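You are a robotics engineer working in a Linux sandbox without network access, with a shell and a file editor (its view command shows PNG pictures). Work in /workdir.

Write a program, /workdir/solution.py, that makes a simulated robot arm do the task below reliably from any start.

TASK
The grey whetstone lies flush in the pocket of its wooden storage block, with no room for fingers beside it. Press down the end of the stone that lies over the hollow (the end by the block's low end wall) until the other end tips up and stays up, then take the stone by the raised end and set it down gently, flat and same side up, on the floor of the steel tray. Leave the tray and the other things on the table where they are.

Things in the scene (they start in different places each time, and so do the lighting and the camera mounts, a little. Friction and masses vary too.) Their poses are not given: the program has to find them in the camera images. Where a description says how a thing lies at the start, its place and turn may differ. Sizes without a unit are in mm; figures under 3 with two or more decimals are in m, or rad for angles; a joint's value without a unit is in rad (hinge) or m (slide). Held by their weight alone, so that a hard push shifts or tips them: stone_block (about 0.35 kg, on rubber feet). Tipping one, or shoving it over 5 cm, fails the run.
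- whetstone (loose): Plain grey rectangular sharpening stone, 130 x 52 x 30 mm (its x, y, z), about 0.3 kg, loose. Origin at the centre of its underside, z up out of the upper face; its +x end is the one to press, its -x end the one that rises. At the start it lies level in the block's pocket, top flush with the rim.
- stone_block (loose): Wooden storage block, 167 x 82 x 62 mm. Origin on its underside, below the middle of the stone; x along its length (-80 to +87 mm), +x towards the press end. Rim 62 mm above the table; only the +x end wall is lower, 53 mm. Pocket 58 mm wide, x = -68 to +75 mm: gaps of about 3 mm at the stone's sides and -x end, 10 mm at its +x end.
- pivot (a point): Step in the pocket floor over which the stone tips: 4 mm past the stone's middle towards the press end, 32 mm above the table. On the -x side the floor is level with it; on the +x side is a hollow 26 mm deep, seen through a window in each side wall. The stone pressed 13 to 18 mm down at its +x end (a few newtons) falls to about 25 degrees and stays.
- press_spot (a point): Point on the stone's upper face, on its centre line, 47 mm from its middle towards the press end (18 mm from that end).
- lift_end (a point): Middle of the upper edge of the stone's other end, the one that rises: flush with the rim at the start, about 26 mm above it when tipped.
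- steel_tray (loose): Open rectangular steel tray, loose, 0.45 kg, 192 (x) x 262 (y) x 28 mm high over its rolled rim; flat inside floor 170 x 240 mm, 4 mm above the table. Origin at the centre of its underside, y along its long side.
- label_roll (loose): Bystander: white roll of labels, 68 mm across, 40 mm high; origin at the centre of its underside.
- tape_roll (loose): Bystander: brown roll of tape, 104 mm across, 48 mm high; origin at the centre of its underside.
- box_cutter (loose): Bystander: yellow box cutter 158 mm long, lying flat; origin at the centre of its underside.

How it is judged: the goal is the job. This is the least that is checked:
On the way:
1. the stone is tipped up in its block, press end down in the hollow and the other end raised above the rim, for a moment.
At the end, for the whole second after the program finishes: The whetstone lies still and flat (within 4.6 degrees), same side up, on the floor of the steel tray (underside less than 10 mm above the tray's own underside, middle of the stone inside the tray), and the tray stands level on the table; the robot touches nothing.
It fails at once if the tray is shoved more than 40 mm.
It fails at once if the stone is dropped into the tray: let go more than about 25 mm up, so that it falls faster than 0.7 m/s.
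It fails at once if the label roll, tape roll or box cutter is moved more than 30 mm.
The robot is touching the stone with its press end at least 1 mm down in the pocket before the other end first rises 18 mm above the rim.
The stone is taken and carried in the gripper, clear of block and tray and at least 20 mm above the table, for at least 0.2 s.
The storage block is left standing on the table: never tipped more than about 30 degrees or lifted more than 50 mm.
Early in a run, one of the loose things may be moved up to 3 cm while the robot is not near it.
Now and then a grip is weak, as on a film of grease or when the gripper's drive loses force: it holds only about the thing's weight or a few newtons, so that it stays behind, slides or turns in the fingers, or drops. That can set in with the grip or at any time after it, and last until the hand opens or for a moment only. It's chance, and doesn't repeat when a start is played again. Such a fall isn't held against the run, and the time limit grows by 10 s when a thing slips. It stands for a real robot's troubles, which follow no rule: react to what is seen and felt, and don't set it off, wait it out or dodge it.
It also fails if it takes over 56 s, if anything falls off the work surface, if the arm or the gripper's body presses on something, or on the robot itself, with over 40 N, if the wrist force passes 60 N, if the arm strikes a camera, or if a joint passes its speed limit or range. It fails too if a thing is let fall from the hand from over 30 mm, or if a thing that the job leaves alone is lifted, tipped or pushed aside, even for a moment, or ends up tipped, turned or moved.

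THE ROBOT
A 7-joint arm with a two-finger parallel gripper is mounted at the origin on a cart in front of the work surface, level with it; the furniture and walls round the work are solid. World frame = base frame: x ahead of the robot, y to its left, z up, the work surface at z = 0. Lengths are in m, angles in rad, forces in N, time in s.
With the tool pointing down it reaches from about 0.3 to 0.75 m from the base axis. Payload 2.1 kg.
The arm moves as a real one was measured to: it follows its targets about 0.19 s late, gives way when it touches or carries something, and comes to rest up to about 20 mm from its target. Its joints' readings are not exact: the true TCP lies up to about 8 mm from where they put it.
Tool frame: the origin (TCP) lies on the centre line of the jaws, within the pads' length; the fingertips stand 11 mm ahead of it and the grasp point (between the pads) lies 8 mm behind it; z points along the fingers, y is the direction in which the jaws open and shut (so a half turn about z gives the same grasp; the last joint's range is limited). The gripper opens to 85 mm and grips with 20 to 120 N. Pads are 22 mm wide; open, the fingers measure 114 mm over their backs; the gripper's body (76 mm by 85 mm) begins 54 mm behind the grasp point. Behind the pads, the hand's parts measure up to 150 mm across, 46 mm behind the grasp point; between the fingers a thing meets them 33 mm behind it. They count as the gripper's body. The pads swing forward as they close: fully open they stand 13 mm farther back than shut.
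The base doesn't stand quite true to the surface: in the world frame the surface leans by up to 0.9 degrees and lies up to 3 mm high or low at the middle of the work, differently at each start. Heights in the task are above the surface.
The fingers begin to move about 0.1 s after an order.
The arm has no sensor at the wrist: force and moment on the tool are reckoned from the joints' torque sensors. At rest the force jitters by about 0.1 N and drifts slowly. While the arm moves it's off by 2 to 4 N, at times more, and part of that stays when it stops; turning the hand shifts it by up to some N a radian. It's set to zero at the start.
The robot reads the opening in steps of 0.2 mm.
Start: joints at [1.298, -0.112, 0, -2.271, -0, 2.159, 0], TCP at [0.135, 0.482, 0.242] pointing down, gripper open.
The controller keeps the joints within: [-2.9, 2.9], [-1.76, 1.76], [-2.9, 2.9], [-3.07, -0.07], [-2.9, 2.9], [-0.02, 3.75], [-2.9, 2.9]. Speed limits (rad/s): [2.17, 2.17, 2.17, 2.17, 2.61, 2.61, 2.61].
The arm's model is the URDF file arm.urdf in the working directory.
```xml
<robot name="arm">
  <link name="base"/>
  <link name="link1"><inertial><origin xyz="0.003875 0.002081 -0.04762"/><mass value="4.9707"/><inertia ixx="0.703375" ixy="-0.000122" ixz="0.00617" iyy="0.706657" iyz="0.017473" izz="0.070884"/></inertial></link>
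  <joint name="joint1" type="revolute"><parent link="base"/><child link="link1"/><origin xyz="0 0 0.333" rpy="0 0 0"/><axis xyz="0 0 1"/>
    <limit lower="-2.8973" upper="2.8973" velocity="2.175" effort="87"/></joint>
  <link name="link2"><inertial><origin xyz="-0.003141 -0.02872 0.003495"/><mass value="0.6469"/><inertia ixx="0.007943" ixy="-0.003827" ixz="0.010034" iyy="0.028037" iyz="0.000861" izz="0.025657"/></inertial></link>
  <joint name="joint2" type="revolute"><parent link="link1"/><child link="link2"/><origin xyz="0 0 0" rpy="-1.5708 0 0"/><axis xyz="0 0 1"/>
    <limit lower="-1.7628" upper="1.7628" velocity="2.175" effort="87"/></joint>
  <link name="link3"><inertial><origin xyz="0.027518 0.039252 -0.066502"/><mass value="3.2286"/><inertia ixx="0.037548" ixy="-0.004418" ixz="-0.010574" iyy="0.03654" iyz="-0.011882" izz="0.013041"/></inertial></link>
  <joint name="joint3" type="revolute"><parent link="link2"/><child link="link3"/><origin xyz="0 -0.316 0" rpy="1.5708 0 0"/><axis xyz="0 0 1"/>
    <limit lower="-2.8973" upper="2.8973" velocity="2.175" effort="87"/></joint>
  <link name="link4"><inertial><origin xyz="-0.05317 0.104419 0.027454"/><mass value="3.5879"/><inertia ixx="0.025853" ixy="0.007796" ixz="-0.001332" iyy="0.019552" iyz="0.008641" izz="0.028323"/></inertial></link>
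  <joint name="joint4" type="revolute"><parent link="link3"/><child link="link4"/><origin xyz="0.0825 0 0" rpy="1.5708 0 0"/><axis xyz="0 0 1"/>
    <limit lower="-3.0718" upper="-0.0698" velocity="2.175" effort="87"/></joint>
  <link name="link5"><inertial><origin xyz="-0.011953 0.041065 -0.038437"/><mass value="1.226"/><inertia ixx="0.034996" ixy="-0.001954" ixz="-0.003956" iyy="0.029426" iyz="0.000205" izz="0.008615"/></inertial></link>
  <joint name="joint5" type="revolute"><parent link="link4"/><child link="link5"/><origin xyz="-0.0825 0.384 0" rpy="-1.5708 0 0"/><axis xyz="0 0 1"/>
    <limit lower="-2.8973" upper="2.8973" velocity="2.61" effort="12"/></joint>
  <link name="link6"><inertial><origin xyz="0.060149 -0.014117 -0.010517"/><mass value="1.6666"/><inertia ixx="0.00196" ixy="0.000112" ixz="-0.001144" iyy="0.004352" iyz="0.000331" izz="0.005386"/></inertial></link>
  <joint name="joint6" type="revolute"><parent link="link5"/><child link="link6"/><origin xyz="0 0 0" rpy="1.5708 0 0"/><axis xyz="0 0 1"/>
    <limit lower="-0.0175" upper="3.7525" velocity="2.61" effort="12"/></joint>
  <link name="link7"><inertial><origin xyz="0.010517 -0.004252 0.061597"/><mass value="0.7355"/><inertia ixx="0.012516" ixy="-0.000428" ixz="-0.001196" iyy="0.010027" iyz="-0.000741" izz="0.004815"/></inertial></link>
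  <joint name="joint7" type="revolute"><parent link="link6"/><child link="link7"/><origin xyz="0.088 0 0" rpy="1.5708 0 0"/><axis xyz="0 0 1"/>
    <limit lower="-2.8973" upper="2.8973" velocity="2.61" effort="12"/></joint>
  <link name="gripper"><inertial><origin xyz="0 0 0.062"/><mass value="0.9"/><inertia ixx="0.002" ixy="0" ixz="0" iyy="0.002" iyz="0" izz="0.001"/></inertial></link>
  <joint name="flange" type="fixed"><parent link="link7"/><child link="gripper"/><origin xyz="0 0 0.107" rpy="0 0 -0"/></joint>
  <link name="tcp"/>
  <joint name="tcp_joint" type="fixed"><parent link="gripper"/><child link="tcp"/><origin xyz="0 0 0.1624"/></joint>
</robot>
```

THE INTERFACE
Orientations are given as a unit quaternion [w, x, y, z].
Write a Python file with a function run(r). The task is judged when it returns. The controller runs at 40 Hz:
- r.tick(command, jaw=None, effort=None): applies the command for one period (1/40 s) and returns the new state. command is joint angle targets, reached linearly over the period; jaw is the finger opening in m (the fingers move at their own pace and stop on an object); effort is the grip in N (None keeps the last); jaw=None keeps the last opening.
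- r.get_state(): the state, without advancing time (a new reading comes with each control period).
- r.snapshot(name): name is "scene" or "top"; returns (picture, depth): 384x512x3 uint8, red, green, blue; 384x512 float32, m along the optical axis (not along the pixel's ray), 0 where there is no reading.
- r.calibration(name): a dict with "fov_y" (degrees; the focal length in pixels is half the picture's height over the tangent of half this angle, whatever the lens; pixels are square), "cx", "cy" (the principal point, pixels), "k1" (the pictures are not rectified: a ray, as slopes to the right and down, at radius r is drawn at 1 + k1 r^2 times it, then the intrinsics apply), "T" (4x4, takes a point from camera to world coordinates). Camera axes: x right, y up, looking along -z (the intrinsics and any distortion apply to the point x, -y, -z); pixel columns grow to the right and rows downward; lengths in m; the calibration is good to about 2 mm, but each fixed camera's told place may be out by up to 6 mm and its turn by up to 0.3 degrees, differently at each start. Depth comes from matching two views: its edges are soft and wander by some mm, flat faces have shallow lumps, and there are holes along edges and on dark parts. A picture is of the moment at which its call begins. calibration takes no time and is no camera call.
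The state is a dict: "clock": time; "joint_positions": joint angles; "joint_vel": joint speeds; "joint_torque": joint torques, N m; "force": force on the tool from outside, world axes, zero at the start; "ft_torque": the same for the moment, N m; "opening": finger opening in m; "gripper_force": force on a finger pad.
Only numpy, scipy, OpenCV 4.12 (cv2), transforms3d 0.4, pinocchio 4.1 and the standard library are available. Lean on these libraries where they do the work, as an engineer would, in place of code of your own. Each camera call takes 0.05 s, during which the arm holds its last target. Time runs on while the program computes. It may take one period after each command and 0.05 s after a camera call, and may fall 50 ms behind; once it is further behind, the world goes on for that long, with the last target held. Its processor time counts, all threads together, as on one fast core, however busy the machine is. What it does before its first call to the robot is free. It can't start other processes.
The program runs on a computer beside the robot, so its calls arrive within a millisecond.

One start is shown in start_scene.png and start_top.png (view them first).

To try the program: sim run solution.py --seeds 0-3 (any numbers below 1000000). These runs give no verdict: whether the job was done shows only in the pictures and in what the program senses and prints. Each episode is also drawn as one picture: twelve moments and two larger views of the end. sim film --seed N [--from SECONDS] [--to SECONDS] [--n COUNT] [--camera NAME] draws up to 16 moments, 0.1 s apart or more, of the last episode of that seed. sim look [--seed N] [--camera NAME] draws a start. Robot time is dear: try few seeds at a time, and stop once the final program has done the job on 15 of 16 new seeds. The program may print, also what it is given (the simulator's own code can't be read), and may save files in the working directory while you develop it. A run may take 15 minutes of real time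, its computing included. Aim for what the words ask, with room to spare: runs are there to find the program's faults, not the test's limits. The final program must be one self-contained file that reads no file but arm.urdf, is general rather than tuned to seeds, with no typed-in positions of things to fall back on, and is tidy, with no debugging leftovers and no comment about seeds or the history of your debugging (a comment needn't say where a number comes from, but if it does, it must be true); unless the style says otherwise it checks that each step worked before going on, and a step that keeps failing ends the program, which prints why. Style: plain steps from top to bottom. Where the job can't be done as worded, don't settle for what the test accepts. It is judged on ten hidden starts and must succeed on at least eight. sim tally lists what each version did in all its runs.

View /workdir/start_scene.png

View /workdir/start_top.png

```bash
cd /workdir; ls -la; sim --help; sim run --help; nproc; python3 -V
```

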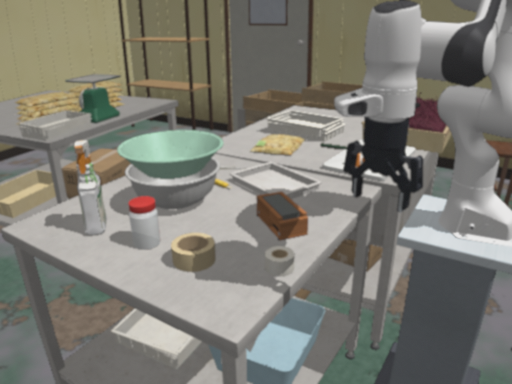

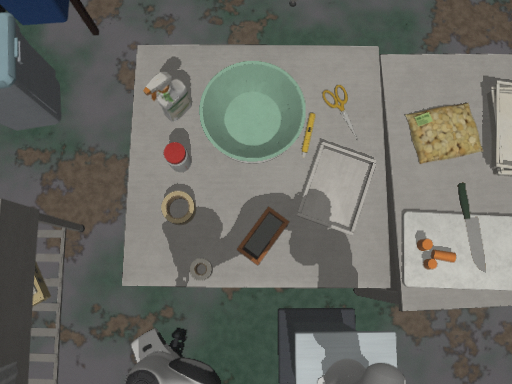

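```text
total 512
drwxr-xr-x  3 agent agent   4096 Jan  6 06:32 .
drwxr-xr-x 23 root  root    4096 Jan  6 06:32 ..
-rw-r--r--  1 agent agent   3563 Jan  1  1970 arm.urdf
drwxr-xr-x  2 agent agent   4096 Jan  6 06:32 pics
-rw-r--r--  1 agent agent 233921 Jan  1  1970 start_scene.png
-rw-r--r--  1 agent agent 269512 Jan  1  1970 start_top.png
usage: sim [-h] {run,look,film,tally} ...

positional arguments:
  {run,look,film,tally}

options:
  -h, --help            show this help message and exit
usage: sim run [-h] [--seeds SEEDS] [--film] program

positional arguments:
  program

options:
  -h, --help     show this help message and exit
  --seeds SEEDS
  --film
4
Python 3.13.15
```

```bash
cd /workdir; sim look --help; sim film --help; mkdir -p data; cat > cap.py <<'E'
import numpy as np, pickle, os, glob
def run(r):
    d={}
    for n in ("scene","top"):
        d[n]=[r.snapshot(n) for _ in range(4)]; d[n+"_cal"]=r.calibration(n)
    d["state"]=r.get_state()
    k=len(glob.glob("data/c*.pkl"))
    pickle.dump(d,open(f"data/c{k}.pkl","wb"))
    print(k,d["state"],d["scene_cal"],d["top_cal"])
E
sim run cap.py --seeds 0-0; ls data pics
```

```text
usage: sim look [-h] [--seed SEED] [--camera CAMERA]

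options:
  -h, --help       show this help message and exit
  --seed SEED
  --camera CAMERA
usage: sim film [-h] [--seed SEED] [--from START] [--to STOP] [--n N]
                [--camera CAMERA]

options:
  -h, --help       show this help message and exit
  --seed SEED
  --from START
  --to STOP
  --n N
  --camera CAMERA
seed 0: ran (1.7 s)
  peaks (forces smoothed over 0.04 s; joint_speed as a share of its limit): {'wrist_N': 0.05, 'joint_speed': 0.0}
  printed:
    0 {'clock': 0.4, 'joint_positions': array([ 1.29802693e+00, -1.07111171e-01, -2.13827114e-05, -2.27040007e+00,
           -1.09745123e-05,  2.15937310e+00,  6.36741383e-06]), 'joint_vel': array([ 0.00038688, -0.00010887, -0.00042305,  0.00130931,  0.00124124,
            0.0003261 ,  0.00070401]), 'joint_torque': array([-8.42616167e-02, -2.71597904e+01, -2.09620705e-01,  2.27254699e+01,
            5.87308333e-01,  2.56823195e+00, -3.96631369e-03]), 'force': array([ 0.01110396, -0.05951832,  0.11253066]), 'ft_torque': array([-0.02253143,  0.01862268,  0.00088359]), 'gripper_force': 0.0, 'opening': 0.08543200000000001} {'fov_y': 47.82516570538331, 'cx': 251.97896620821464, 'cy': 190.88604776900615, 'k1': -0.12569620500149162, 'T': array([[-0.85445545,  0.19641982, -0.48096272, -0.03988733],
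           [-0.51879928, -0.37150278,  0.76995649,  1.18138255],
           [-0.02744427,  0.90741663,  0.41933503,  0.56017054],
           [ 0.        ,  0.        ,  0.        ,  1.        ]])} {'fov_y': 48.636359324581754, 'cx': 254.26405000530332, 'cy': 197.28525237805886, 'k1': -0.07385515418474191, 'T': array([[ 0.00260852,  0.98648928, -0.16380506,  0.34690022],
           [-0.99997802,  0.00157485, -0.00643993,  0.29457309],
           [-0.00609495,  0.16381826,  0.98647171,  1.36737968],
           [ 0.        ,  0.        ,  0.        ,  1.        ]])}
1 run
data:
c0.pkl

pics:
```

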